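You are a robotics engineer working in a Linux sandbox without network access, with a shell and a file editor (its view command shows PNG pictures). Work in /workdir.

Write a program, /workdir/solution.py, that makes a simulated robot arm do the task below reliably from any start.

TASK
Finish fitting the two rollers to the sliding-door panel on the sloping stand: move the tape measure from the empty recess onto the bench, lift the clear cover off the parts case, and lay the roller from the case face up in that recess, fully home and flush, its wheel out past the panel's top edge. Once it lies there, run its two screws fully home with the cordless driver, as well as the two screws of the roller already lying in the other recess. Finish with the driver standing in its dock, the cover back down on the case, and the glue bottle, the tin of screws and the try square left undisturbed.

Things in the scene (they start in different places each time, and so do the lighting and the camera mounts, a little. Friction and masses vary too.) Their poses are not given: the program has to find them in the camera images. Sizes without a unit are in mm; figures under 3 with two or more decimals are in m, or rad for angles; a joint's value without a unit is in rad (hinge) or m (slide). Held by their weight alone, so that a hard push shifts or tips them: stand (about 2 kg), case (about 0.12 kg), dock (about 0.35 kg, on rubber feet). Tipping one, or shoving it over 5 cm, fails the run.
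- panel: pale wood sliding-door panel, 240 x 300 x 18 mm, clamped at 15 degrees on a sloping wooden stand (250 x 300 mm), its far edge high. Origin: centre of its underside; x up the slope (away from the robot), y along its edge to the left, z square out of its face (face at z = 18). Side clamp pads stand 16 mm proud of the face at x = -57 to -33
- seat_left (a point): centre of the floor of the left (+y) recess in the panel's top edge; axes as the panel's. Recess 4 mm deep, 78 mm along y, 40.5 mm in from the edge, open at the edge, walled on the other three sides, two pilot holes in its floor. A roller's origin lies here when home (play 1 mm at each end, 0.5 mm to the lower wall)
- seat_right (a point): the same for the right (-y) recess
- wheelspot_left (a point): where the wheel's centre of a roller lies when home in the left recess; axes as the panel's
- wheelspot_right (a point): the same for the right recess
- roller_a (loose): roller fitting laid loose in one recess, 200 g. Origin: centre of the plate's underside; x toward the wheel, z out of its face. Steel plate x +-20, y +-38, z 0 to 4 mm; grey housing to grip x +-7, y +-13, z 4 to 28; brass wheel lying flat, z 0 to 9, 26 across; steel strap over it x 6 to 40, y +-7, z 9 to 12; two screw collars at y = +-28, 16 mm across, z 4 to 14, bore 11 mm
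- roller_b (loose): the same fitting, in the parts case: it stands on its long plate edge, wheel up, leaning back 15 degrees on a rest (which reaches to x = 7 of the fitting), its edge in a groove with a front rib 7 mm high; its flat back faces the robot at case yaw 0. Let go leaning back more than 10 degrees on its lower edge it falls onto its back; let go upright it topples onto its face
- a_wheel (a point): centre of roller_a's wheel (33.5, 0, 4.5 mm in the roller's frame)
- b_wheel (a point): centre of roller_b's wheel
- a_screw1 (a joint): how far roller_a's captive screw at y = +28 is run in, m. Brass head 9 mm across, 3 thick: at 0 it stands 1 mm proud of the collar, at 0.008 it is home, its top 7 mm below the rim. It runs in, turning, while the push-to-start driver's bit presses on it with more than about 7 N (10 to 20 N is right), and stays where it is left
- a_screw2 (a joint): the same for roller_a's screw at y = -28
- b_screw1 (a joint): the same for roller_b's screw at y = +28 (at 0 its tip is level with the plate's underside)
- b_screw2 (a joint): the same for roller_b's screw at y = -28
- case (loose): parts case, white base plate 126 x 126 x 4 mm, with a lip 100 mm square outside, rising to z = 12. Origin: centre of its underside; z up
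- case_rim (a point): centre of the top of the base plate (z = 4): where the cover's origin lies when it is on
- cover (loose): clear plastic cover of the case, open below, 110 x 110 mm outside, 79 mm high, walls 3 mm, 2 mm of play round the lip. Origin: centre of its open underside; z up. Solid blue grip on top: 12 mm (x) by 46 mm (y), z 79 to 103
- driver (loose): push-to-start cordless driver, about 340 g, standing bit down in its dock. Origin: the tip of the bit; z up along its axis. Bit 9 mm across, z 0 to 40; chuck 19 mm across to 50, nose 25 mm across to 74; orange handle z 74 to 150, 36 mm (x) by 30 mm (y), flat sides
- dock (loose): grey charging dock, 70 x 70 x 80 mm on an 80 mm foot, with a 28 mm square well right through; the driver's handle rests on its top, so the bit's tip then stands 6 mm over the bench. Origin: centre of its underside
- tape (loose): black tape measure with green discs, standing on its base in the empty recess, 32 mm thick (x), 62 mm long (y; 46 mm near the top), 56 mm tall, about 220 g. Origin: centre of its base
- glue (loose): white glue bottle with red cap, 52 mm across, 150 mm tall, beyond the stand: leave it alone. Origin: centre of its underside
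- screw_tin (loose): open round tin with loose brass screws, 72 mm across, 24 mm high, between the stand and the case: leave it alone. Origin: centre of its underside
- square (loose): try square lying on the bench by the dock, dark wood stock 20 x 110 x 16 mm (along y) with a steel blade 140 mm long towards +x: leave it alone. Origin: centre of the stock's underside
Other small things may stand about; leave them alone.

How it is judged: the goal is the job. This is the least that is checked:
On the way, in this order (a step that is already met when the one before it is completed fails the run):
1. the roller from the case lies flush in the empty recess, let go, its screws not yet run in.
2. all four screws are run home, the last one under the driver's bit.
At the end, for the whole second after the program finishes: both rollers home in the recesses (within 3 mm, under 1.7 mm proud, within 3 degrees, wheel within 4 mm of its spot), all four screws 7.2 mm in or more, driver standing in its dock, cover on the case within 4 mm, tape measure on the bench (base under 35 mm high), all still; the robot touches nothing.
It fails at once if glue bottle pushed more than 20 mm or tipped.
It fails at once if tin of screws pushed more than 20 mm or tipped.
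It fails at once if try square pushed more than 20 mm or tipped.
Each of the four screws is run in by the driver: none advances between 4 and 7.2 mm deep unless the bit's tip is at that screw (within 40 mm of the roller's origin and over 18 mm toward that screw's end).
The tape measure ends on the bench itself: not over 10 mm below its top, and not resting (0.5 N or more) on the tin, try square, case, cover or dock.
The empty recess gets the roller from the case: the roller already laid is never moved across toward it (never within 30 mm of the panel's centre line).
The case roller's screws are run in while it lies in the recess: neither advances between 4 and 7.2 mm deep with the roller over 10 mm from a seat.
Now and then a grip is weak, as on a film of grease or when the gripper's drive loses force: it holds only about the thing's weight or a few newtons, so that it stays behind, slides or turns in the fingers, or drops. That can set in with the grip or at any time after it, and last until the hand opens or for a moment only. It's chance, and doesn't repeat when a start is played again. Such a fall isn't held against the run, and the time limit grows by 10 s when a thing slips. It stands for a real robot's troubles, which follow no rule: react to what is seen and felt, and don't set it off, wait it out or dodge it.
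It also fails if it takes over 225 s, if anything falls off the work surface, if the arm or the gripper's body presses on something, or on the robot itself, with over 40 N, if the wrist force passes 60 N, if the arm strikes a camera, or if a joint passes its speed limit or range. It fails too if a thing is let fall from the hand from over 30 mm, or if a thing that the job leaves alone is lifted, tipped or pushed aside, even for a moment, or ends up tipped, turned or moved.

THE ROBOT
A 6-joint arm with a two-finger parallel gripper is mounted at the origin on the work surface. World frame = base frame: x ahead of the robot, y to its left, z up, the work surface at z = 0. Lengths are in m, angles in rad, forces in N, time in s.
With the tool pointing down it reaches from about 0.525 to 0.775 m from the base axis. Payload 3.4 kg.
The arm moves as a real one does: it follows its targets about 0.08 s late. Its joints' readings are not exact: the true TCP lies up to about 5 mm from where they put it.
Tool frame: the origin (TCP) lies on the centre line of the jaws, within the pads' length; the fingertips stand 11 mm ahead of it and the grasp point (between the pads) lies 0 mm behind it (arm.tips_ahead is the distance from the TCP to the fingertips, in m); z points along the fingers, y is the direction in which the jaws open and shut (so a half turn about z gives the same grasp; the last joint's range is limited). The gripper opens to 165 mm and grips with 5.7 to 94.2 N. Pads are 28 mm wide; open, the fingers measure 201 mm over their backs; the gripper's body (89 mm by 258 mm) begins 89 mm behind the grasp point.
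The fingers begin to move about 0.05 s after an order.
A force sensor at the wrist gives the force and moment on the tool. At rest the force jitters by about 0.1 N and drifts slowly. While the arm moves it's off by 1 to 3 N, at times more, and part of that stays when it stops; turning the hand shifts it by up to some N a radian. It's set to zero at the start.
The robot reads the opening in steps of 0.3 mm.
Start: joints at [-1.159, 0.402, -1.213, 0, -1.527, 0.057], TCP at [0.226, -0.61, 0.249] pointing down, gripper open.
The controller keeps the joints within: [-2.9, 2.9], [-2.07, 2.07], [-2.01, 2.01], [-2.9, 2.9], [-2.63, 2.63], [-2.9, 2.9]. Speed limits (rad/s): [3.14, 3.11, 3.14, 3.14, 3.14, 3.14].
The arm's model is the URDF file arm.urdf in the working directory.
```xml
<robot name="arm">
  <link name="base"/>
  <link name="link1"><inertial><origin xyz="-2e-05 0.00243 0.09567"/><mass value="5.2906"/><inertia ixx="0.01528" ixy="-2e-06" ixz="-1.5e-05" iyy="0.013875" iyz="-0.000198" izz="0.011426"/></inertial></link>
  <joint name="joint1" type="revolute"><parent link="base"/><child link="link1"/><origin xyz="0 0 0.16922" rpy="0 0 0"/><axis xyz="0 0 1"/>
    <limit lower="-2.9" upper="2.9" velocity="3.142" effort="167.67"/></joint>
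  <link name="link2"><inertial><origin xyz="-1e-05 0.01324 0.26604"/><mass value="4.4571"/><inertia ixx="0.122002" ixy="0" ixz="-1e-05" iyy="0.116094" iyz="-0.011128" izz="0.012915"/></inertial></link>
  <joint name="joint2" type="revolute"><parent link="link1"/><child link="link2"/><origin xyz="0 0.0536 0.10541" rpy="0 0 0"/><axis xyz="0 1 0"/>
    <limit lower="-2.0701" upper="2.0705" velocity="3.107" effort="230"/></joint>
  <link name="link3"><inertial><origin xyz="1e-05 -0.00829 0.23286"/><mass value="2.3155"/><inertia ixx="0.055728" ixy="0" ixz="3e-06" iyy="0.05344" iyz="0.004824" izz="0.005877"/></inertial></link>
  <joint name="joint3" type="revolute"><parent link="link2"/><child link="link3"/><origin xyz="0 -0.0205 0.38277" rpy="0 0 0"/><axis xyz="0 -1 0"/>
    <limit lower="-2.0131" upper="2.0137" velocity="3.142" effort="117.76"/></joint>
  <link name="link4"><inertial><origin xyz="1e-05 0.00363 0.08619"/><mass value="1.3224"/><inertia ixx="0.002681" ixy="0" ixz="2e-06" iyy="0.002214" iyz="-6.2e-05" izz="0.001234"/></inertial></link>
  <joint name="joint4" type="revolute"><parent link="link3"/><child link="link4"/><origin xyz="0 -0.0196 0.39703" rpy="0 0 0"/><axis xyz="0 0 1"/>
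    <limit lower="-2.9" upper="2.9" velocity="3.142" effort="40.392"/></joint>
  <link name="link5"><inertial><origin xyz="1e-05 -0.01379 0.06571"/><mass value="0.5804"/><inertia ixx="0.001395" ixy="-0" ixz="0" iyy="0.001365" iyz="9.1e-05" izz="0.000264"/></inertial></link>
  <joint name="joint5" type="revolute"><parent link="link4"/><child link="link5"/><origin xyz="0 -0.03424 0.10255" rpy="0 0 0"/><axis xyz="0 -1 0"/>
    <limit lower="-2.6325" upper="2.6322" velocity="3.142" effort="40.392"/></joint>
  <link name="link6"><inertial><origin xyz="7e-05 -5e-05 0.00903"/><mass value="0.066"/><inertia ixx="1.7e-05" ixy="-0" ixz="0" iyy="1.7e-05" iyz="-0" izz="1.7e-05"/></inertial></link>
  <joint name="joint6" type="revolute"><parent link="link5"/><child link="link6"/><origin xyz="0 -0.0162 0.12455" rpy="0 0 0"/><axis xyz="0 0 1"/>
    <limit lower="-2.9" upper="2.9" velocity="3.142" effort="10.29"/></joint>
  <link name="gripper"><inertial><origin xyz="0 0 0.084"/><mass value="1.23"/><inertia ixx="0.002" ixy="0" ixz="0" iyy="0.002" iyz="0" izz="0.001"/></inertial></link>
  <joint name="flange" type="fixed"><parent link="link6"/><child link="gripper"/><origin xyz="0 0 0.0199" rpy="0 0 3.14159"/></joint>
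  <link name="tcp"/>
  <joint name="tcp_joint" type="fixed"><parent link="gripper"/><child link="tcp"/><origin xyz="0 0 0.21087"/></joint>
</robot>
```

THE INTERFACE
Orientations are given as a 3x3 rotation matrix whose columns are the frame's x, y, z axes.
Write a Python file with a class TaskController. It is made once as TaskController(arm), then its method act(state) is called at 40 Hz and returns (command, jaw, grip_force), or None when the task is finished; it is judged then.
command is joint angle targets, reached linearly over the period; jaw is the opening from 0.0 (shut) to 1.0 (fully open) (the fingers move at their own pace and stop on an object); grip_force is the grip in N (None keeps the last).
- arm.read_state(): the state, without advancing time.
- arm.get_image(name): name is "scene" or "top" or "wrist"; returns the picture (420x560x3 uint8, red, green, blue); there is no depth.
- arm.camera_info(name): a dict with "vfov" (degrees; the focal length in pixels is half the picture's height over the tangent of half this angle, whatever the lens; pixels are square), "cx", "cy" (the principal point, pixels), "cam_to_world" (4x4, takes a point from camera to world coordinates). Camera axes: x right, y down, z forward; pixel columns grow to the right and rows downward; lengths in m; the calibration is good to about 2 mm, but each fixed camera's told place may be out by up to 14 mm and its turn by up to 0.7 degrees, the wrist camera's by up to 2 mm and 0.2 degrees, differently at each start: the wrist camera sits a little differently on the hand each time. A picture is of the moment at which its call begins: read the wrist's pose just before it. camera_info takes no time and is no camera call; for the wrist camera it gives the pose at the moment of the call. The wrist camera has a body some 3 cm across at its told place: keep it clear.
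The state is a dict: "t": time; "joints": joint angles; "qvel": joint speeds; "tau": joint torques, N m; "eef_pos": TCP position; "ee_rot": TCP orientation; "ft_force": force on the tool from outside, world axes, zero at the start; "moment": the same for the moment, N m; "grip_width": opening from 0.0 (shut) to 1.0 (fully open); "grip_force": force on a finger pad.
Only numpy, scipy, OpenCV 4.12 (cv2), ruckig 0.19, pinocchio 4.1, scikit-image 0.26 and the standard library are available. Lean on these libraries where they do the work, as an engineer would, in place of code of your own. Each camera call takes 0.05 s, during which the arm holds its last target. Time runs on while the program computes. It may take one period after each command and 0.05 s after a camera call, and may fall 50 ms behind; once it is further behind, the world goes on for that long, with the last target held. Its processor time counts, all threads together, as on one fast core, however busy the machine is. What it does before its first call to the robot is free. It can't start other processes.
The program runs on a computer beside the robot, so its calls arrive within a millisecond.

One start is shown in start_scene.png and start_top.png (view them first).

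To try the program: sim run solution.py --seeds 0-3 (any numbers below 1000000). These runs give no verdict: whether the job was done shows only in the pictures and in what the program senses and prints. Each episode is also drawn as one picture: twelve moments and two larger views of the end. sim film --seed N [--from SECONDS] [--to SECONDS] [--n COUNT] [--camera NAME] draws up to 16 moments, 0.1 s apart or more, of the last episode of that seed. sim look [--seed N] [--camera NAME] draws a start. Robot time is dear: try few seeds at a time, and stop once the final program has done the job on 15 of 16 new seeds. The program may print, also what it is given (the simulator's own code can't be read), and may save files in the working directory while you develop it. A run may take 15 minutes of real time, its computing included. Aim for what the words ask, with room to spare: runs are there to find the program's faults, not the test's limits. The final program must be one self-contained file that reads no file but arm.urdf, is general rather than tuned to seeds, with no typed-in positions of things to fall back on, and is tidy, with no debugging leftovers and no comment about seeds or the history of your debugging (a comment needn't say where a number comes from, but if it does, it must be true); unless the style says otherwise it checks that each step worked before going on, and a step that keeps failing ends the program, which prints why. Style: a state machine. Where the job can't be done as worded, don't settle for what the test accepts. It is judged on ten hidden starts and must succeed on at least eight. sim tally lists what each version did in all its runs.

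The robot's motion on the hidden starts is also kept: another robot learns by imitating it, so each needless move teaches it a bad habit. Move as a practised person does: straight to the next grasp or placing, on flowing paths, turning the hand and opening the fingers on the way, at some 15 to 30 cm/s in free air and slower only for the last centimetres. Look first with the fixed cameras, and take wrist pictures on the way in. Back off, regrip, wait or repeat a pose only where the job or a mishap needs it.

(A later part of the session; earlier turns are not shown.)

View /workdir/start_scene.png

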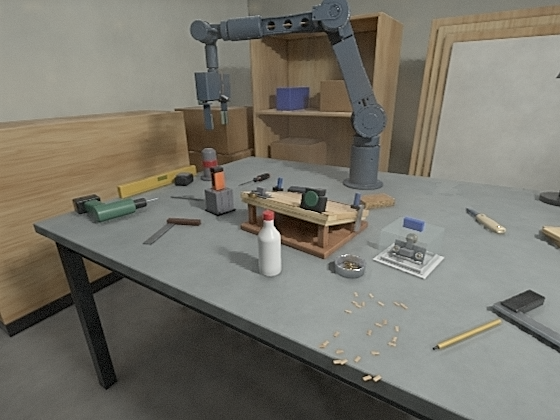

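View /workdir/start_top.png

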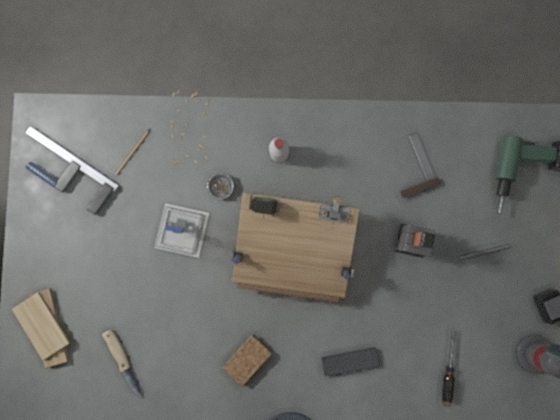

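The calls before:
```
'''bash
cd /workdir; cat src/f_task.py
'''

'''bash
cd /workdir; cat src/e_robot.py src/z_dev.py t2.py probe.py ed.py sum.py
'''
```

```text


# ---------------------------------------------------------------- the job

LIKELY, SURE = 0.06, 0.09       # likeness of a thing that has been searched for


def overhead(hand, height=250):
    """The hand pointing straight down, well within reach, about above where it is."""
    c = to_coords(hand)
    reach = np.linalg.norm(c[:2])
    return from_coords(np.r_[c[:2] * np.clip(reach, 0.48, 0.74) / reach, height * MM, 0, 0, 0.9 * c[5]])


def facing_out(T):
    """An upright pose for a thing that looks the same after a half turn."""
    return frame(T[:3, 3]) @ turn(EZ, wrap(2 * yaw_of(T)) / 2)


class TaskController:
    """A state machine: each state is a generator that returns the next state."""

    TRIES = 4

    def __init__(self, arm):
        self.tape, self.cover, self.roller, self.driver = carried_things()
        self.kinematics = Kinematics()
        self.robot = Robot(arm, self.kinematics)
        self.home = self.robot.target
        self.top = self.bench = self.panel = self.case = self.dock = None
        self.side = 0               # of the recess that is to get the roller: 1 left, -1 right
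        self.laid = {}              # side: pose of the roller in that recess
        self.spots = {}             # thing: where it is to be put down
        self.screws = [(side, y) for side in (1, -1) for y in (28, -28)]
        self.head_level = None      # where the bit first met the screw now being driven, mm
        self.as_gripped = None      # how the driver looked in the fingers while still in the dock
        self.busy_with = None
        self.retake = None          # the state that takes that thing from where it last lay
        self.interrupted = None
        self.setbacks = {}
        self.machine = self.run()

    def act(self, state):
        self.robot.sense(state)
        try:
            next(self.machine)
        except StopIteration:
            return None
        return self.robot.command()

    def run(self):
        state = self.survey
        try:
            while state:
                self.say(state.__name__)
                way_out = list(self.robot.way_out)
                try:
                    state = yield from state()
                except WeakGrip as mishap:
                    self.note_setback(state.__name__, mishap)
                    self.interrupted, state = (state, way_out), self.grip_again
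                except Mishap as mishap:
                    self.note_setback(state.__name__, mishap)
                    state = self.recover
            self.say("the job is done")
        except Failure as failure:
            self.say(f"giving up: {failure}")

    def say(self, text):
        print(f"{self.robot.state['t']:6.1f} s  {text}")

    def note_setback(self, step, reason):
        self.say(f"  {reason}")
        self.setbacks[step] = self.setbacks.get(step, 0) + 1
        if self.setbacks[step] > self.TRIES or self.busy_with is None:
            raise Failure(f"{step} did not work: {reason}")

    # ------------------------------------------------------------ shared steps

    def seat(self, side):
        return self.panel @ offset(-20, side * SEAT_SPACING, -4)

    def has_room(self, hand, opening, heights, least=1.5):
        """Whether the hand can get to a pose, and least mm clear of everything beneath it."""
        return (hand[2, 2] < -np.cos(63 * DEG) and self.bench.clearance(heights, hand, opening) > least * MM
                and all(self.kinematics.margin(T) > 0.15 for T in (hand, offset(z=25) @ hand @ offset(z=-30))))

    def choose_spot(self, thing, near, radius, grasp):
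        heights = self.bench.heights(without=thing.name)
        for place in self.bench.free_spots(thing.name, near, radius):
            for T in turned(frame(place) @ turn(EZ, yaw_of(self.case)), (0, 30, 60)):
                if self.has_room(T @ grasp, 80, heights, least=12):
                    return T
        raise Failure(f"there is no free place on the bench for the {thing.name}")

    def put_on_bench(self, thing, spot, height):
        """Carry a thing over at a height (mm, of the hand), lower it until it stands, and let go."""
        robot, spot = self.robot, frame(self.case[2, 3] * EZ) @ spot
        goal = spot @ inverse(thing.held)
        yield from robot.move(at_height(goal, height), offset(z=22) @ goal)
        if (yield from robot.touch(goal, -EZ, 3, early=5, late=8, speed=0.02)) is None:
            raise Mishap(f"the {thing.name} did not meet the bench")
        thing.pose = at_height(robot.hand @ thing.held, spot[2, 3] / MM)
        yield from robot.release()
        robot.way_out = [(goal @ offset(z=-35), robot.FAST), (at_height(goal @ offset(z=-35), 150), robot.FAST)]

    # ------------------------------------------------------------ states: clearing the way

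    def survey(self):
        robot = self.robot
        top = self.top = robot.look("top")
        self.panel, case, dock = find_fixtures(top)
        self.side = min((1, -1), key=lambda side: cv2.getRectSubPix(
            top.smooth, (15, 7), top.project(apply(self.seat(side), 0.04 * EZ))).mean())
        robot.corrections["wrist"] = mount_error(robot.look(), robot.hand, robot.width)
        robot.open_to(90)
        rough = at_height(self.panel, STAND_HEIGHT)
        yield from robot.move(rough @ offset(-40, 25 * self.side, 150) @ FROM_ABOVE)

        view = robot.look()
        half_fitted = Model().include(PANEL).include(ROLLER, (-20, -self.side * SEAT_SPACING, -4))
        self.panel = fit(view, "panel", half_fitted, turned(rough, (-1, 0, 1)), 40, (5, 5, 5, 0.2, 0.2, 2))
        self.laid[-self.side] = fit(view, "laid roller", ROLLER, [self.seat(-self.side)], 6, (3, 3, 0, 0, 0, 2))
        self.see_tape(view, least=0.25)

        # The panel, seen by both cameras, shows how far out the top camera's told pose is.
        shift = frame((self.panel[:3, 3] - rough[:3, 3]) * [1, 1, 0])
        robot.corrections["top"] = inverse(top.pose) @ shift @ top.pose
        top.pose, self.case, self.dock = shift @ top.pose, shift @ case, shift @ dock
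        self.cover.pose, self.driver.pose = self.case @ COVER_ON_CASE, self.dock @ DRIVER_IN_DOCK
        self.roller.pose = self.case @ ROLLER_IN_CASE

        self.bench = Bench(top, self.panel)
        self.bench.put("dock", self.dock, 40, 40, 80)
        self.bench.put("driver", self.dock, 20, 20, 156)
        self.bench.put("case", self.case, 65, 65, 107)
        self.bench.put("the hand's room", self.case @ offset(105), 55, 125, 1)
        self.spots[self.cover] = self.choose_spot(self.cover, self.case @ offset(y=100), 82, COVER_GRASP)
        self.bench.put("cover", self.spots[self.cover], 56, 56, 103)
        self.spots[self.tape] = self.choose_spot(self.tape, self.case @ offset(-100, -100), 55, TAPE_GRASP)
        self.bench.put("tape measure", self.spots[self.tape], 20, 35, 56)
        return self.take_tape

    def see_tape(self, view, least):
        guesses = turned(self.seat(self.side), (-6, -3, 0, 3, 6))
        self.tape.pose = fit(view, "tape measure", TAPE, guesses, 15, (3, 3, 0, 0, 0, 2), least)

    def look_at_tape(self):
        self.robot.open_to(90)
        yield from self.robot.move(self.seat(self.side) @ offset(-20, 0, 120) @ FROM_ABOVE)
        self.see_tape(self.robot.look(), least=0.42)
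        return self.take_tape

    def take_tape(self):
        self.busy_with = self.tape
        grasp = self.tape.pose @ TAPE_GRASP
        self.retake = self.look_at_tape
        yield from self.robot.take(self.tape, TAPE_GRASP, 62, grasp @ offset(z=-55))
        self.robot.way_out = [(grasp @ offset(z=-60), 0.2)]
        return self.park_tape

    def park_tape(self):
        yield from self.put_on_bench(self.tape, self.spots[self.tape], 195)
        return self.uncover_case

    def uncover_case(self):
        robot, cover = self.robot, self.cover
        self.busy_with = cover
        robot.open_to(75)
        yield from robot.move(self.case @ offset(-15, 0, 165) @ FROM_ABOVE)
        view = robot.look()
        self.case = fit(view, "case", CLOSED_CASE, turned(self.case, (-2, 0, 2)), 25, (5, 5, 3, 0, 0, 2))
        self.case = view.refine(CASE, self.case, (5, 5, 3, 0, 0, 2))[1]
        cover.pose = fit(view, "cover", COVER_GRIP, [self.case @ COVER_ON_CASE], 4, (2, 2, 0, 0, 0, 1), 0.5)
        self.roller.pose = self.case @ ROLLER_IN_CASE
        grasp = cover.pose @ COVER_GRASP
        self.retake = self.uncover_case
        yield from robot.take(cover, COVER_GRASP, 46, offset(z=35) @ grasp)
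        self.bench.put("case", self.case, 52, 52, 12)
        robot.way_out = [(offset(z=15) @ grasp, 0.1), (offset(z=110) @ grasp, robot.FAST)]
        return self.park_cover

    def park_cover(self):
        yield from self.put_on_bench(self.cover, self.spots[self.cover], 200)
        self.cover.pose = facing_out(self.cover.pose)
        return self.take_roller if self.screws else self.fetch_cover

    # ------------------------------------------------------------ states: the roller

    def take_roller(self):
        """One grip, leaning on the housing, serves both the case and the recess."""
        robot, roller = self.robot, self.roller
        self.busy_with = roller
        ends = offset(10, 0, 95) @ roller.pose, self.seat(self.side)
        grasp = max((roller_grasp(lean) for lean in range(39, 58, 3)),
                    key=lambda grasp: min(self.kinematics.margin(T @ grasp) for T in ends))
        robot.open_to(62)
        yield from robot.move(ends[0] @ grasp)
        view = robot.look()
        robot.open_to(44)
        case = fit(view, "case", CASE, turned(self.case, (-6, -3, 0, 3, 6)), 15, (5, 5, 3, 0, 0, 2))
        if np.linalg.norm(seen_from(self.case, case)[:2]) > 3:
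            self.case = at_height(case, self.case[2, 3] / MM)
        roller.pose = fit(view, "roller", ROLLER, [case @ ROLLER_IN_CASE], 8, (1, 3, 3, 1, 1, 0), least=0.5)
        goal = roller.pose @ grasp
        self.retake = self.take_roller
        yield from robot.take(roller, grasp, 26, offset(8, 0, 30) @ goal, speed=0.08)
        robot.way_out = [(offset(z=15) @ goal, 0.08), (offset(-20, 0, 150) @ goal, robot.FAST)]
        return self.seat_roller

    def see_held_roller(self, view):
        """Measure how the roller lies between the fingers, where it may have turned."""
        hand, roller = self.robot.hand, self.roller
        share, pose = view.refine(ROLLER, hand @ roller.held, (1.5, 0.5, 2, 0.2, 2, 0.2), (6, 4, 3, 2, 2))
        if share < 0.5:
            guesses = [hand @ roller.held @ offset(z=22) @ turn(EY, angle * DEG) @ offset(z=-22)
                       for angle in range(-80, 81, 4)]
            fits = [view.refine(ROLLER, guess, (4, 0.5, 4, 0.2, 4, 0.2))
                    for _, guess in view.search(ROLLER, guesses, 10 * MM)[:3]]
            share, pose = max([(share + 0.1, pose)] + fits, key=lambda item: item[0])
        if share < 0.45:
            raise Mishap("the roller is not seen between the fingers")
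        roller.held = inverse(hand) @ pose
        view.screens.append((ROLLER, pose))

    def seat_roller(self):
        """Lay the roller in a little up the slope, then slide it down to the lower wall."""
        robot, roller, seat = self.robot, self.roller, self.seat(self.side)

        def hand_for(x, y, z):
            return seat @ offset(x, y, z) @ inverse(roller.held)

        def lean():
            return np.arctan2(-roller.held[2, 0], -roller.held[2, 2]) / DEG

        robot.way_out.append((hand_for(0, 0, 55), robot.FAST))
        for _ in range(3):
            holes_in_sight = min(2.5, 24 * np.tan((lean() + 15) * DEG) - 28)
            yield from robot.move(hand_for(holes_in_sight, 0, 24), speeds=[0.12])
            yield from robot.wait(0.1)
            view = robot.look()
            self.see_held_roller(view)
            if (robot.hand @ roller.held)[:3, 2] @ seat[:3, 2] > np.cos(6 * DEG):
                break
            self.say("  the roller has turned in the fingers")
            robot.way_out = [(offset(z=20) @ robot.target, 0.12)]
            if not -20 < lean() < 60 or self.kinematics.margin(hand_for(2.5, 0, 0)) < 0.18:
                return self.lay_roller_down
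        seat = fit(view, "recess", RECESS, [seat], 6, (2, 3, 2 if lean() > 25 else 0.5, 0.2, 0.1, 0.2))
        up_slope, _, normal = seat[:3, :3].T

        aside = 0.0
        for attempt in range(5):
            proud = yield from robot.touch(hand_for(2.5, aside, 0), -normal, 3.2, early=7, late=4, speed=0.012)
            if proud is None or proud < min(1.5 + 0.6 * attempt, 2.7):
                break
            self.say(f"  the roller stands {proud:.1f} mm proud")
            twist = robot.wrench[3:] @ robot.hand[:3, 2]
            aside = np.sign(twist) if attempt == 0 else -np.sign(aside) * (1 + attempt // 2)
            robot.way_out = [(frame(2.5 * MM * normal) @ robot.target, 0.05), (hand_for(2.5, aside, 7), 0.05)]
            yield from robot.move()
        else:
            raise Mishap("the roller does not go into the recess")
        if proud is not None:
            yield from robot.move(frame(0.9 * MM * normal) @ robot.target)
            yield from robot.wait(0.1)
            wall = yield from robot.touch(frame(-3 * MM * up_slope) @ robot.target, -up_slope, 2.5, late=2.5, speed=0.007)
            self.say(f"DEV floor {proud:.1f} wall {wall}")
        yield from robot.release()
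        roller.pose, self.retake = seat, None
        robot.way_out = [(frame(40 * MM * normal) @ robot.target, 0.2)]
        return self.check_roller

    def check_roller(self):
        robot = self.robot
        robot.open_to(60)
        yield from robot.move(self.seat(self.side) @ offset(-25, -45, 125) @ FROM_ABOVE)
        view = robot.look()
        self.panel = view.refine(PANEL, self.panel, (1, 2, 0, 0, 0, 0.5))[1]
        seat = self.seat(self.side)
        pose = fit(view, "roller", ROLLER, turned(seat, (-4, 0, 4)), 10, (3, 3, 1, 1, 1, 2), least=0.45)
        x, y, _ = seen_from(seat, pose)
        askew = np.abs(pin.log3(seat[:3, :3].T @ pose[:3, :3])).max() / DEG
        self.say(f"  the roller lies {x:.1f}, {y:.1f} mm and {askew:.1f} degrees from its seat")
        if not -3 < x < 1.5 or abs(y) > 2.5 or askew > 2.5:
            raise Mishap("the roller is not home")
        self.roller.pose = self.laid[self.side] = seat @ offset(x, y)
        return self.take_driver

    # ------------------------------------------------------------ states: the screws

    def take_driver(self):
        robot, driver = self.robot, self.driver
        self.busy_with = driver
        robot.open_to(60)
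        yield from robot.move(driver.pose @ offset(-10, 0, 200) @ FROM_ABOVE)
        view = robot.look()
        in_dock, on_bench = inverse(self.dock) @ driver.pose, at_height(self.dock, self.case[2, 3] / MM)
        view.screens.append((HANDLE, driver.pose))
        self.dock = fit(view, "dock", DOCK, turned(on_bench, range(-6, 7, 3)), 15, (5, 5, 0, 0, 0, 3))
        view.screens.pop()
< truncated lines 302-340 >
...]
        if self.head_level is None:
            self.head_level = met
        if stopped is None:
            self.note_setback("holding the driver", "the driver slides in the fingers")
            return self.dock_driver
        travel = stopped - min(met, self.head_level)
        self.say(f"DEV met {met:.1f} stop {stopped:.1f} F {(robot.wrench[:3] @ head[:3, :3]).round(1)} held {seen_from(inverse(DRIVER_GRASP), driver.held).round(1)}")
        if travel < 4.5:
            self.note_setback(step, f"{step} stopped after {travel:.1f} mm")
            return self.drive_screw
        self.say(f"  {step} ran {travel:.1f} mm to its stop")
        self.screws.pop(0)
        self.head_level = None
        return self.drive_screw if self.screws else self.dock_driver

    def press_screw(self, head):
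        """Feed the bit onto a screw; returns the depths (mm) at which it met it and came to a firm stop."""
        robot, inward = self.robot, -head[:3, 2]
        robot.zero_force()
        yield from robot.move(head @ offset(z=4) @ inverse(self.driver.held), speeds=[0.07],
                              until=lambda: robot.push_along(inward) > 6)
        met, depths, pushes = None, [], []
        try:
            while len(depths) < 240:
                depths.append(-seen_from(head, robot.hand @ self.driver.held)[2])
                pushes.append(robot.push_along(inward))
                if met is None and pushes[-1] > 4:
                    met = depths[max(len(depths) - 2, 0)]
                if len(depths) > 10 and min(pushes[-8:]) > 12 and depths[-1] - depths[-10] < 0.15:
                    return met, depths[-1]
                if depths[-1] > (13 if met is None else met + 10.5):
                    break
                robot.load += 0.12 * (-min(pushes[-1], 11) * (met is not None) * inward - robot.load)
                feed = np.clip(0.7 * (16 - pushes[-1]), -2, 10) * MM
                yield from robot.step(robot.coords + np.r_[inward * feed * PERIOD, 0, 0, 0])
            return met, None
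        finally:
            robot.load = np.zeros(3)

    def dock_driver(self):
        robot, driver = self.robot, self.driver
        upright = turn(EZ, yaw_of(self.spots[driver]) - yaw_of(self.dock))

        def hand_for(height):
            return self.dock @ DRIVER_IN_DOCK @ offset(z=height) @ upright @ inverse(driver.held)

        yield from robot.move(hand_for(165), hand_for(115))
        view = robot.look()
        if self.as_gripped is not None:
            self.see_held_driver(view)
        with contextlib.suppress(Mishap):       # the driver may hide the dock
            self.dock = fit(view, "dock", DOCK, [self.dock], 12, (3, 3, 0, 0, 0, 2), least=0.55)
        for x, y in ((0, 0), (2, 0), (-2, 0), (0, 2), (0, -2)):
            goal = offset(x, y) @ hand_for(0)
            short = yield from robot.touch(goal, -EZ, 4, early=4, late=15, speed=0.02, approach=0.045,
                                           via=[offset(z=90) @ goal, offset(z=38) @ goal][bool(x or y):])
            if short is None or short < 15:
                break
            self.say(f"  the driver catches {short:.0f} mm above its rest")
            yield from robot.move(offset(z=8) @ robot.target)
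        else:
            raise Mishap("the driver does not go into the dock")
        self.say(f"DEV dock {short}")
        driver.pose = facing_out(self.dock @ DRIVER_IN_DOCK @ upright)
        yield from robot.release(24)
        clear = robot.target @ offset(z=-70)
        robot.way_out = [(clear, robot.FAST), (at_height(clear, 205), robot.FAST)]
        return self.take_driver if self.screws else self.fetch_cover

    # ------------------------------------------------------------ states: closing the case

    def fetch_cover(self):
        robot, cover = self.robot, self.cover
        self.busy_with = cover
        robot.open_to(75)
        yield from robot.move(cover.pose @ offset(-10, 0, 170) @ FROM_ABOVE)
        if not shows_driver(robot.look("top"), self.driver.pose):
            self.busy_with, self.retake = self.driver, None
            raise Mishap("the driver does not stand in its dock")
        cover.pose = fit(robot.look(), "cover", COVER_GRIP, [cover.pose], 12, (2, 2, 0, 0, 0, 2), 0.5)
        grasp = cover.pose @ COVER_GRASP
        self.retake = self.fetch_cover
        yield from robot.take(cover, COVER_GRASP, 46, offset(z=35) @ grasp)
        robot.way_out = [(offset(z=85) @ grasp, robot.FAST)]
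        return self.close_case

    def close_case(self):
        robot, cover = self.robot, self.cover
        yield from robot.move(self.case @ offset(z=75) @ COVER_GRASP)
        view = robot.look()
        view.screens.append((COVER_GRIP, robot.hand @ cover.held))
        self.case = view.refine(CASE, self.case, (1, 1, 0, 0, 0, 0.5))[1]
        goal = self.case @ COVER_ON_CASE @ COVER_GRASP
        proud = yield from robot.touch(goal, -EZ, 3, early=11, speed=0.02, via=[offset(z=35) @ goal])
        cover.pose, self.retake = self.case @ COVER_ON_CASE, None
        yield from robot.release(24)
        yield from robot.move(goal @ offset(-10, 0, -65))
        view = robot.look()
        self.case = fit(view, "case", CASE, turned(self.case, range(-9, 10, 3)), 20, (5, 5, 0, 0, 0, 2))
        x, y, _ = seen_from(self.case, fit(view, "cover", COVER_GRIP, [cover.pose], 15, (3, 3, 0, 0, 0, 3)))
        self.say(f"  the cover lies {x:.1f}, {y:.1f} mm from the case's centre")
        self.say(f"DEV {proud}")
        if max(abs(x), abs(y)) > 3 or (proud is not None and proud > 4.5):
            raise Mishap("the cover is not down on the case")

    # ------------------------------------------------------------ states: after a mishap

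    def grip_again(self):
        robot = self.robot
        yield from robot.move(robot.taken_at)
        yield from robot.release()
        yield from robot.wait(0.1)
        yield from robot.close_on(self.busy_with)
        state, robot.way_out = self.interrupted
        return state

    def recover(self):
        """Get clear; go on with a thing that is still in the hand, or else look for it."""
        robot, thing = self.robot, self.busy_with
        retake, self.retake = self.retake, None
        robot.way_out = [(offset(z=25) @ robot.target, 0.1)]
        if robot.holding:
            robot.way_out.append((overhead(robot.target), robot.FAST))
            return self.carry_on(thing)
        yield from robot.release(spare=max(robot.held_width - robot.width, 0) + 16)
        if retake and robot.carried[0] < 25:
            return retake
        robot.way_out.append((overhead(robot.target), robot.FAST))
        still_there = np.linalg.norm(robot.target[:2, 3] - thing.pose[:2, 3]) < 0.09
        return self.look_again if still_there else self.find_thing

    def carry_on(self, thing):
        return {self.tape: self.park_tape, self.cover: self.park_cover,
                self.roller: self.lay_roller_down, self.driver: self.dock_driver}[thing]

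    def surface_under(self, point):
        """A frame on the panel's face, the case's floor or the bench, beneath a point."""
        x, y, _ = seen_from(self.panel, frame(point))
        if -240 < x < 10 and abs(y) < 150:
            return self.panel @ offset(x, y)
        spot = at_height(frame(point), self.case[2, 3] / MM)
        return spot @ offset(z=5) if np.abs(seen_from(self.case, spot)).max() < 60 else spot

    def surface_seen_at(self, pixel):
        surface = self.surface_under(self.top.onto_plane(pixel, self.panel))
        return self.surface_under(self.top.onto_plane(pixel, surface @ offset(z=80 if self.busy_with is self.cover else 20)))

    def inspect(self, thing, surface):
        """Look down at a place, slanting inward if it is too near the base to get above."""
        outward = turn(EZ, np.arctan2(surface[1, 3], surface[0, 3]))
        slant = np.clip(2.5 * (0.46 - np.linalg.norm(surface[:2, 3])), 0, 0.5)
        self.robot.open_to(150)
        yield from self.robot.move(overhead(frame(surface[:3, 3]) @ outward @ FROM_ABOVE, 205) @ turn(EY, -slant))
        return find_fallen(self.robot.look(), thing, surface, twin=self.laid[-self.side])

    def look_again(self):
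        thing = self.busy_with
        likeness, pose = yield from self.inspect(thing, self.surface_under(apply(thing.pose, thing.centre)))
        self.say(f"DEV local {likeness:.2f}")
        if likeness < SURE:
            return self.find_thing
        thing.pose = pose
        return self.after_finding(thing)

    def find_thing(self):
        """With the arm back where it started, the top picture differs only by what has moved."""
        robot, thing = self.robot, self.busy_with
        yield from robot.move(self.home)
        others = [other.outline() for other in (self.tape, self.cover, self.roller, self.driver) if other is not thing]
        pixels = new_outlines(self.top, robot.look("top"), others)
        surfaces = [T for T in map(self.surface_seen_at, pixels) if 0.15 < T[0, 3] < 0.9 and abs(T[1, 3]) < 0.65][:2]
        surfaces.append(self.surface_under(apply(thing.pose, thing.centre)))
        sightings = []
        for surface in surfaces:
            sightings.append((yield from self.inspect(thing, surface)))
            self.say(f"DEV {surface[:3, 3].round(3)} {sightings[-1][0]:.2f}")
            if sightings[-1][0] > SURE:
                break
        likeness, pose = max(sightings, key=lambda item: item[0])
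        if likeness < LIKELY:
            raise Failure(f"the {thing.name} cannot be found")
        thing.pose = pose
        return self.after_finding(thing)

    def after_finding(self, thing):
        """A thing that has come to lie well enough is not picked up again."""
        upright = thing.pose[2, 2] > np.cos(6 * DEG)
        in_the_open = not self.bench.under(self.bench.taken(without=thing.name), thing.outline()).any()
        out_of_reach = np.linalg.norm(thing.pose[:2, 3]) < 0.38
        if thing is self.tape and (in_the_open or out_of_reach) and thing.pose[2, 3] < 35 * MM:
            self.bench.put(thing.name, thing.pose @ frame(thing.centre), 38, 38, 56)
            return self.uncover_case
        if thing is self.cover and upright and not self.screws:
            thing.pose = facing_out(thing.pose)
            return self.fetch_cover
        if thing is self.driver and upright and np.linalg.norm(seen_from(self.dock @ DRIVER_IN_DOCK, thing.pose)) < 12:
            thing.pose = facing_out(frame(apply(self.dock, DRIVER_IN_DOCK[:3, 3]), thing.pose[:3, :3]))
            return self.take_driver if self.screws else self.fetch_cover
        return self.pick_up

    def roller_rests(self, pitches):
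        """Poses on the bench in which to let the roller go: flat, or tilted by a pitch (degrees)."""
        places = self.bench.free_spots(self.roller.name, self.robot.hand, 55)[:360:60]
        return [set_down(ROLLER, T @ turn(EY, pitch * DEG)) for pitch in pitches for place in places
                for T in turned(frame(place) @ turn(EZ, np.arctan2(place[1], place[0])), range(-120, 121, 30))]

    def destinations(self, thing):
        """Groups of (poses, grasps, next state) for a fallen thing, the most useful first."""
        if thing is self.tape:
            poses = [T @ rest for rest in thing.rests if rest[2, 3] < 25 * MM
                     for T in turned(self.spots[thing], range(0, 360, 45))]
        elif thing is self.cover:
            poses = turned(self.spots[thing], (0, 180, 90, -90))
        elif thing is self.driver:
            poses = turned(self.dock @ DRIVER_IN_DOCK, range(0, 360, 30))
        else:
            yield [self.seat(self.side)], [grasp for grasp in thing.grasps if grasp[1] == 26], self.seat_roller
            for pitch in (0, -25, -50, 30, -118):       # one that lies on its face is turned over in stages
                if pitch == 0 or thing.pose[2, 2] < np.cos((abs(pitch) + 15) * DEG):
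                    yield self.roller_rests([pitch]), thing.grasps, self.park_roller
            return
        yield poses, thing.grasps, self.carry_on(thing)

    def pick_up(self):
        """Take a fallen thing with the most upright grasp that also has room where it is to go."""
        thing = self.busy_with
        heights = self.bench.heights(without=thing.name)
        self.as_gripped = None

        def awkwardness(hand):
            return hand[2, 2] ** -2 + 0.05 * abs(to_coords(hand)[5])

        for poses, grasps, next_state in self.destinations(thing):
            options = [(awkwardness(thing.pose @ grasp) + awkwardness(pose @ grasp), grasp, width, pose)
                       for grasp, width in grasps if self.has_room(thing.pose @ grasp, width + 18, heights)
                       for pose in poses if (pose @ grasp)[2, 2] < 0]
            for _, grasp, width, pose in sorted(options, key=lambda option: option[0]):
                if self.has_room(pose @ grasp, width + 18, heights):
                    self.spots[thing] = pose
                    yield from self.take_fallen(thing, grasp, width)
                    return next_state
        raise Failure(f"the {thing.name} lies where the hand cannot take it")

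    def take_fallen(self, thing, grasp, width):
        robot = self.robot
        hover = offset(z=25) @ thing.pose @ grasp @ offset(z=-30)
        robot.open_to(width + 60)
        yield from robot.move(at_height(hover, max(200, hover[2, 3] / MM)), hover)
        with contextlib.suppress(Mishap):       # the hand may hide it
            thing.pose = fit(robot.look(), thing.name, thing.model, [thing.pose], 8, (5, 5, 5, 3, 3, 3), least=0.5)
        thing.pose = frame(max(self.case[2, 3] - thing.outline()[:, 2].min(), 0) * EZ) @ thing.pose
        robot.open_to(width + 18)
        yield from robot.wait(0.15)
        goal = thing.pose @ grasp
        yield from robot.take(thing, grasp, width, goal @ offset(z=-30), speed=0.05)
        robot.way_out = [(offset(z=20) @ goal, 0.1), (at_height(goal, 230), robot.FAST)]

    def lay_roller_down(self):
        """Find a place for a roller that cannot be seated the way it is held."""
        heights = self.bench.heights(without=self.roller.name)
        for pose in self.roller_rests((0, -25, 30, -50)):
            if self.has_room(pose @ inverse(self.roller.held), self.robot.width + 18, heights):
                self.spots[self.roller] = pose
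                yield from self.robot.move(overhead(self.robot.target))
                return self.park_roller
        raise Failure("there is no place to lay the roller down")

    def park_roller(self):
        robot, roller = self.robot, self.roller
        yield from self.put_on_bench(roller, self.spots[roller], 220)
        surface = at_height(frame(apply(roller.pose, roller.centre)), self.case[2, 3] / MM)
        likeness, pose = yield from self.inspect(roller, surface)
        if likeness < LIKELY:
            raise Mishap("the roller is not seen where it was let go")
        roller.pose = pose
        return self.pick_up
```

```text


# ---------------------------------------------------------------- the robot's basic actions

class Robot:
    """Moves, grips and looks. Actions are generators that yield once per control period."""

    FAST = 0.28

    def __init__(self, arm, kinematics):
        self.arm, self.kinematics = arm, kinematics
        self.state = arm.read_state()
        self.q = np.array(self.state["joints"])
        self.coords, self.stride = to_coords(kinematics.forward(self.q)), np.zeros(6)
        self.servo = Servo(kinematics, self.q)
        self.last_command = self.state["t"]
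        self.jaw, self.grip_force = 1.0, 40.0
        self.wrenches, self.tare = [np.zeros(6)] * 5, np.zeros(6)
        self.load = np.zeros(3)         # the contact force that the arm is to bear without giving way
        self.holding, self.held_width, self.taken_at = None, 0.0, np.eye(4)
        self.way_out = []               # (pose, speed) legs that the next move begins with
        self.corrections = {"wrist": np.eye(4), "top": np.eye(4)}

    def sense(self, state):
        self.state = state
        self.wrenches = self.wrenches[1:] + [np.r_[state["ft_force"], state["moment"]]]

    def command(self):
        state = self.arm.read_state()
        periods = max(1, round((state["t"] - self.last_command) / PERIOD))
        self.last_command = state["t"]
        point, weight = (self.holding.held[:3, 3], self.holding.weight) if self.holding else (np.zeros(3), 0)
        return self.servo.command(self.q, state, periods, point, self.load - weight * EZ), self.jaw, self.grip_force

    @property
    def hand(self):
        return frame(self.state["eef_pos"], self.state["ee_rot"])

    @property
    def target(self):
        return from_coords(self.coords)

    @property
    def width(self):
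        return self.state["grip_width"] * JAW_SPAN / MM

    @property
    def wrench(self):
        return (self.wrenches[-1] + self.wrenches[-2]) / 2 - self.tare

    @property
    def grip_is_weak(self):
        return self.state["grip_force"] < self.grip_force / 2

    @property
    def carried(self):
        """How far (mm) the hand has gone across, and up, since it last closed."""
        gone = (self.state["eef_pos"] - self.taken_at[:3, 3]) / MM
        return np.linalg.norm(gone[:2]), gone[2]

    def push_along(self, direction):
        return -self.wrench[:3] @ direction

    def zero_force(self):
        self.tare = np.median(self.wrenches, 0)

    def open_to(self, width):
        self.jaw = min(1.0, width * MM / JAW_SPAN)

    def look(self, camera="wrist"):
        self.state = self.arm.read_state()
        info = self.arm.camera_info(camera)
        view = View(self.arm.get_image(camera), info, self.corrections[camera])
        view.screens.append((hand_model(self.width), self.hand))
        return view

    def wait(self, seconds):
        for _ in range(round(seconds / PERIOD)):
            yield from self.step(self.coords)

    def step(self, coords):
        q = self.kinematics.solve(from_coords(coords), self.q)
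        if q is None:
            raise Mishap(f"the hand cannot reach {np.round(coords[:3], 3)}")
        self.q, self.coords, self.stride = q, coords, coords - self.coords
        yield
        thing = self.holding
        if thing and self.width < self.held_width - 8:
            self.holding = None
            yield from self.brake()
            raise Mishap(f"the {thing.name} slipped out of the fingers")
        if thing and self.grip_is_weak and max(self.carried) < 6 and self.stride[2] > 0:
            self.holding = None
            raise WeakGrip(f"the grip on the {thing.name} has gone weak")

    def brake(self):
        stride = self.stride
        for share in (0.8, 0.6, 0.4, 0.2):
            yield from self.step(self.coords + share * stride)

    def move(self, *poses, speeds=(), until=None):
        """Go through the poses, the last legs at the given speeds; True if stopped by until()."""
        legs = self.way_out + list(zip(poses, [self.FAST] * (len(poses) - len(speeds)) + list(speeds)))
        self.way_out = []
        path = Path(self.coords, legs)
        t, pace = 0.0, 1.0
        while t < path.duration:
            t += pace * PERIOD
            before = self.q
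            yield from self.step(within_reach(path.at(t)))
            pace = min(1.0, 1.1 * pace, pace * JOINT_SPEED * PERIOD / (np.abs(self.q - before).max() + 1e-9))
            if until and until():
                return True
            if t > 0.4 and np.linalg.norm(self.state["ft_force"]) > 30:
                yield from self.step(self.coords - 4 * self.stride)
                raise Mishap("the hand ran into something")
        return False

    def touch(self, goal, direction, force, early=6, late=5, speed=0.015, approach=0.055, via=()):
        """Approach a goal along a direction, feeling from early mm before it to late mm past it.

        Returns how far short of the goal (mm) the force was met, or None if it was not.
        """
        def gap():
            return (goal[:3, 3] - self.state["eef_pos"]) @ direction / MM

        def felt():
            return self.push_along(direction) > force + (4 if gap() > early - 1.5 else 0)

        self.zero_force()
        legs = [(T, 0.18) for T in via]
        if via or gap() > early + 2:
            legs.append((frame(-early * MM * direction) @ goal, approach))
        poses, speeds = zip(*legs, (frame(late * MM * direction) @ goal, speed))
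        if not (yield from self.move(*poses, speeds=speeds, until=felt)):
            return None
        short = gap()
        overrun = max((self.coords[:3] - self.state["eef_pos"]) @ direction, 0)
        for _ in range(2):
            yield from self.step(self.coords - np.r_[overrun / 2 * direction, 0, 0, 0])
        return short

    def take(self, thing, grasp, width, above, speed=0.12):
        """Come down onto a thing by way of a pose above it, and close on its width (mm)."""
        self.zero_force()
        goal = self.taken_at = thing.pose @ grasp
        self.held_width = width
        if (yield from self.move(above, goal, speeds=[speed], until=lambda: self.push_along(-EZ) > 10)):
            yield from self.step(self.coords - 4 * self.stride)
            raise Mishap(f"the fingers met something on the way to the {thing.name}")
        yield from self.wait(0.075)
        thing.held = inverse(grasp)
        yield from self.close_on(thing)

    def close_on(self, thing):
        self.jaw, self.grip_force = 0.0, 15.0
        widths = []
        while len(widths) < 6 or (widths[-3] - widths[-1] > 0.2 and len(widths) < 80):
            yield
            widths.append(self.width)
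        self.grip_force = thing.force
        yield from self.wait(0.125)
        if abs(self.width - self.held_width) > 4:
            raise Mishap(f"the fingers closed to {self.width:.0f} mm on the {thing.name}, not {self.held_width} mm")
        self.holding = thing

    def release(self, spare=16):
        opening = self.width + spare
        self.holding = None
        self.open_to(opening)
        for _ in range(40):
            yield
            if self.width > min(opening - spare / 3, 160):
                return
        raise Failure("the fingers do not open")


import pickle as _pk, os as _os
_Base=TaskController; _refine=View.refine
class TaskController(_Base):
    def __init__(s,arm):
        s.key='%d'%(arm.camera_info('top')['cam_to_world'][0,3]*1e6); print('key',s.key)
        s.views=[];s.fits=[];s.tr=[];s.msgs=[]
        _Base.__init__(s,arm); r=s.robot; old=r.look
        def look(camera='wrist'):
            info=arm.camera_info(camera); v=old(camera); v.idx=len(s.views); s.views.append((camera,v.image,info,r.corrections[camera],r.state)); return v
        r.look=look
        def refine(v,model,T,*a,**k):
            out=_refine(v,model,T,*a,**k); name=next((n for n,m in globals().items() if m is model),'other')
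            s.fits.append((v.idx,name,model.__dict__,T,out,[(m.__dict__,T) for m,T in v.screens])); return out
        View.refine=refine
    def say(s,t):
        if isinstance(t,np.ndarray): t=str(t.round(1).tolist())
        s.msgs.append((s.robot.state['t'],t)); _Base.say(s,t)
    def act(s,st):
        out=None
        try:
            out=_Base.act(s,st); r=s.robot
            s.tr.append(dict(st,coords=r.coords,lag=r.servo.wanted_lagged,tare=r.tare[:3],point=r.holding.held[:3,3].copy() if r.holding else np.zeros(3),load=r.load.copy(),I=r.servo.integral.copy()))
            return out
        finally:
            if out is None: _pk.dump((s.views,s.fits,s.tr,s.msgs),open('d/r%s.pkl'%s.key,'wb'))

# forced drops, for testing only: drops.txt holds "key state delay" lines
_B1=TaskController
class TaskController(_B1):
    def act(s,st):
        if not hasattr(s,'drops'):
            s.drops=[l.split()[1:] for l in open('drops.txt') if l.split() and l.split()[0]==s.key]; s.until=-1
        out=_B1.act(s,st)
        if out and s.drops:
            t0=[t for t,m in s.msgs if m==s.drops[0][0]]
            if t0 and st['t']>t0[-1]+float(s.drops[0][1]) and t0[-1]>s.until and s.robot.holding:
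                s.until=st['t']+.2; s.w=st['grip_width']+.03; print('FORCED DROP',s.drops.pop(0),st['eef_pos'].round(3))
        if out and st['t']<s.until: out=(out[0],s.w,out[2])
        return out
from rev import *
import glob
for f in sorted(glob.glob('d/s[0-9]*.pkl')):
    o=pickle.load(open(f,'rb'));top=View(*o['top'],np.eye(4));P,C,D=find_fixtures(top)
    r,g,b=top.smooth[silhouette(top,apply(D@DRIVER_IN_DOCK,HANDLE.points))>0].T;print(np.count_nonzero(r-g>.05*(r+g+b)),show(D),show(C))
import numpy as np, pickle
class TaskController:
    def __init__(s, arm): s.arm=arm
    def act(s, st):
        a=s.arm;o={'st':st}
        for n in ('wrist','scene','top'):
            c=a.camera_info(n);o[n]=(a.get_image(n),c)
        k='%d'%(o['top'][1]['cam_to_world'][0,3]*1e6);print(k)
        pickle.dump(o,open('d/s%s.pkl'%k,'wb'))
class Ed:
    def __init__(s,f): s.f='src/'+f; s.s=open(s.f).read()
    def r(s,a,b):
        assert s.s.count(a)==1,(s.s.count(a),a); s.s=s.s.replace(a,b); return s
    def between(s,a,b,new):
        i=s.s.index(a); j=s.s.index(b,i) if b else len(s.s); s.s=s.s[:i]+new+s.s[j:]; return s
    def w(s): open(s.f,'w').write(s.s)
import sys,re
for l in sys.stdin:
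    l=l.rstrip()
    if re.search(r'\d s  [a-z_]+$|printed|drawn',l): continue
    m=re.search(r'DEV slip (.*)|DEV met (\S+ stop \S+)|ran (\S+) mm to its',l)
    if m: print(' ['+[g for g in m.groups() if g][0].replace(' stop ','>')+']',end='');continue
    if l.startswith('seed'): print('\n'+l,end='');continue
    l=re.sub(r'peaks \(.*?\):|from its seat|from the case.s centre|DEV ','',l);print(' |',re.sub(r'\s+',' ',l).strip(),end='')
```

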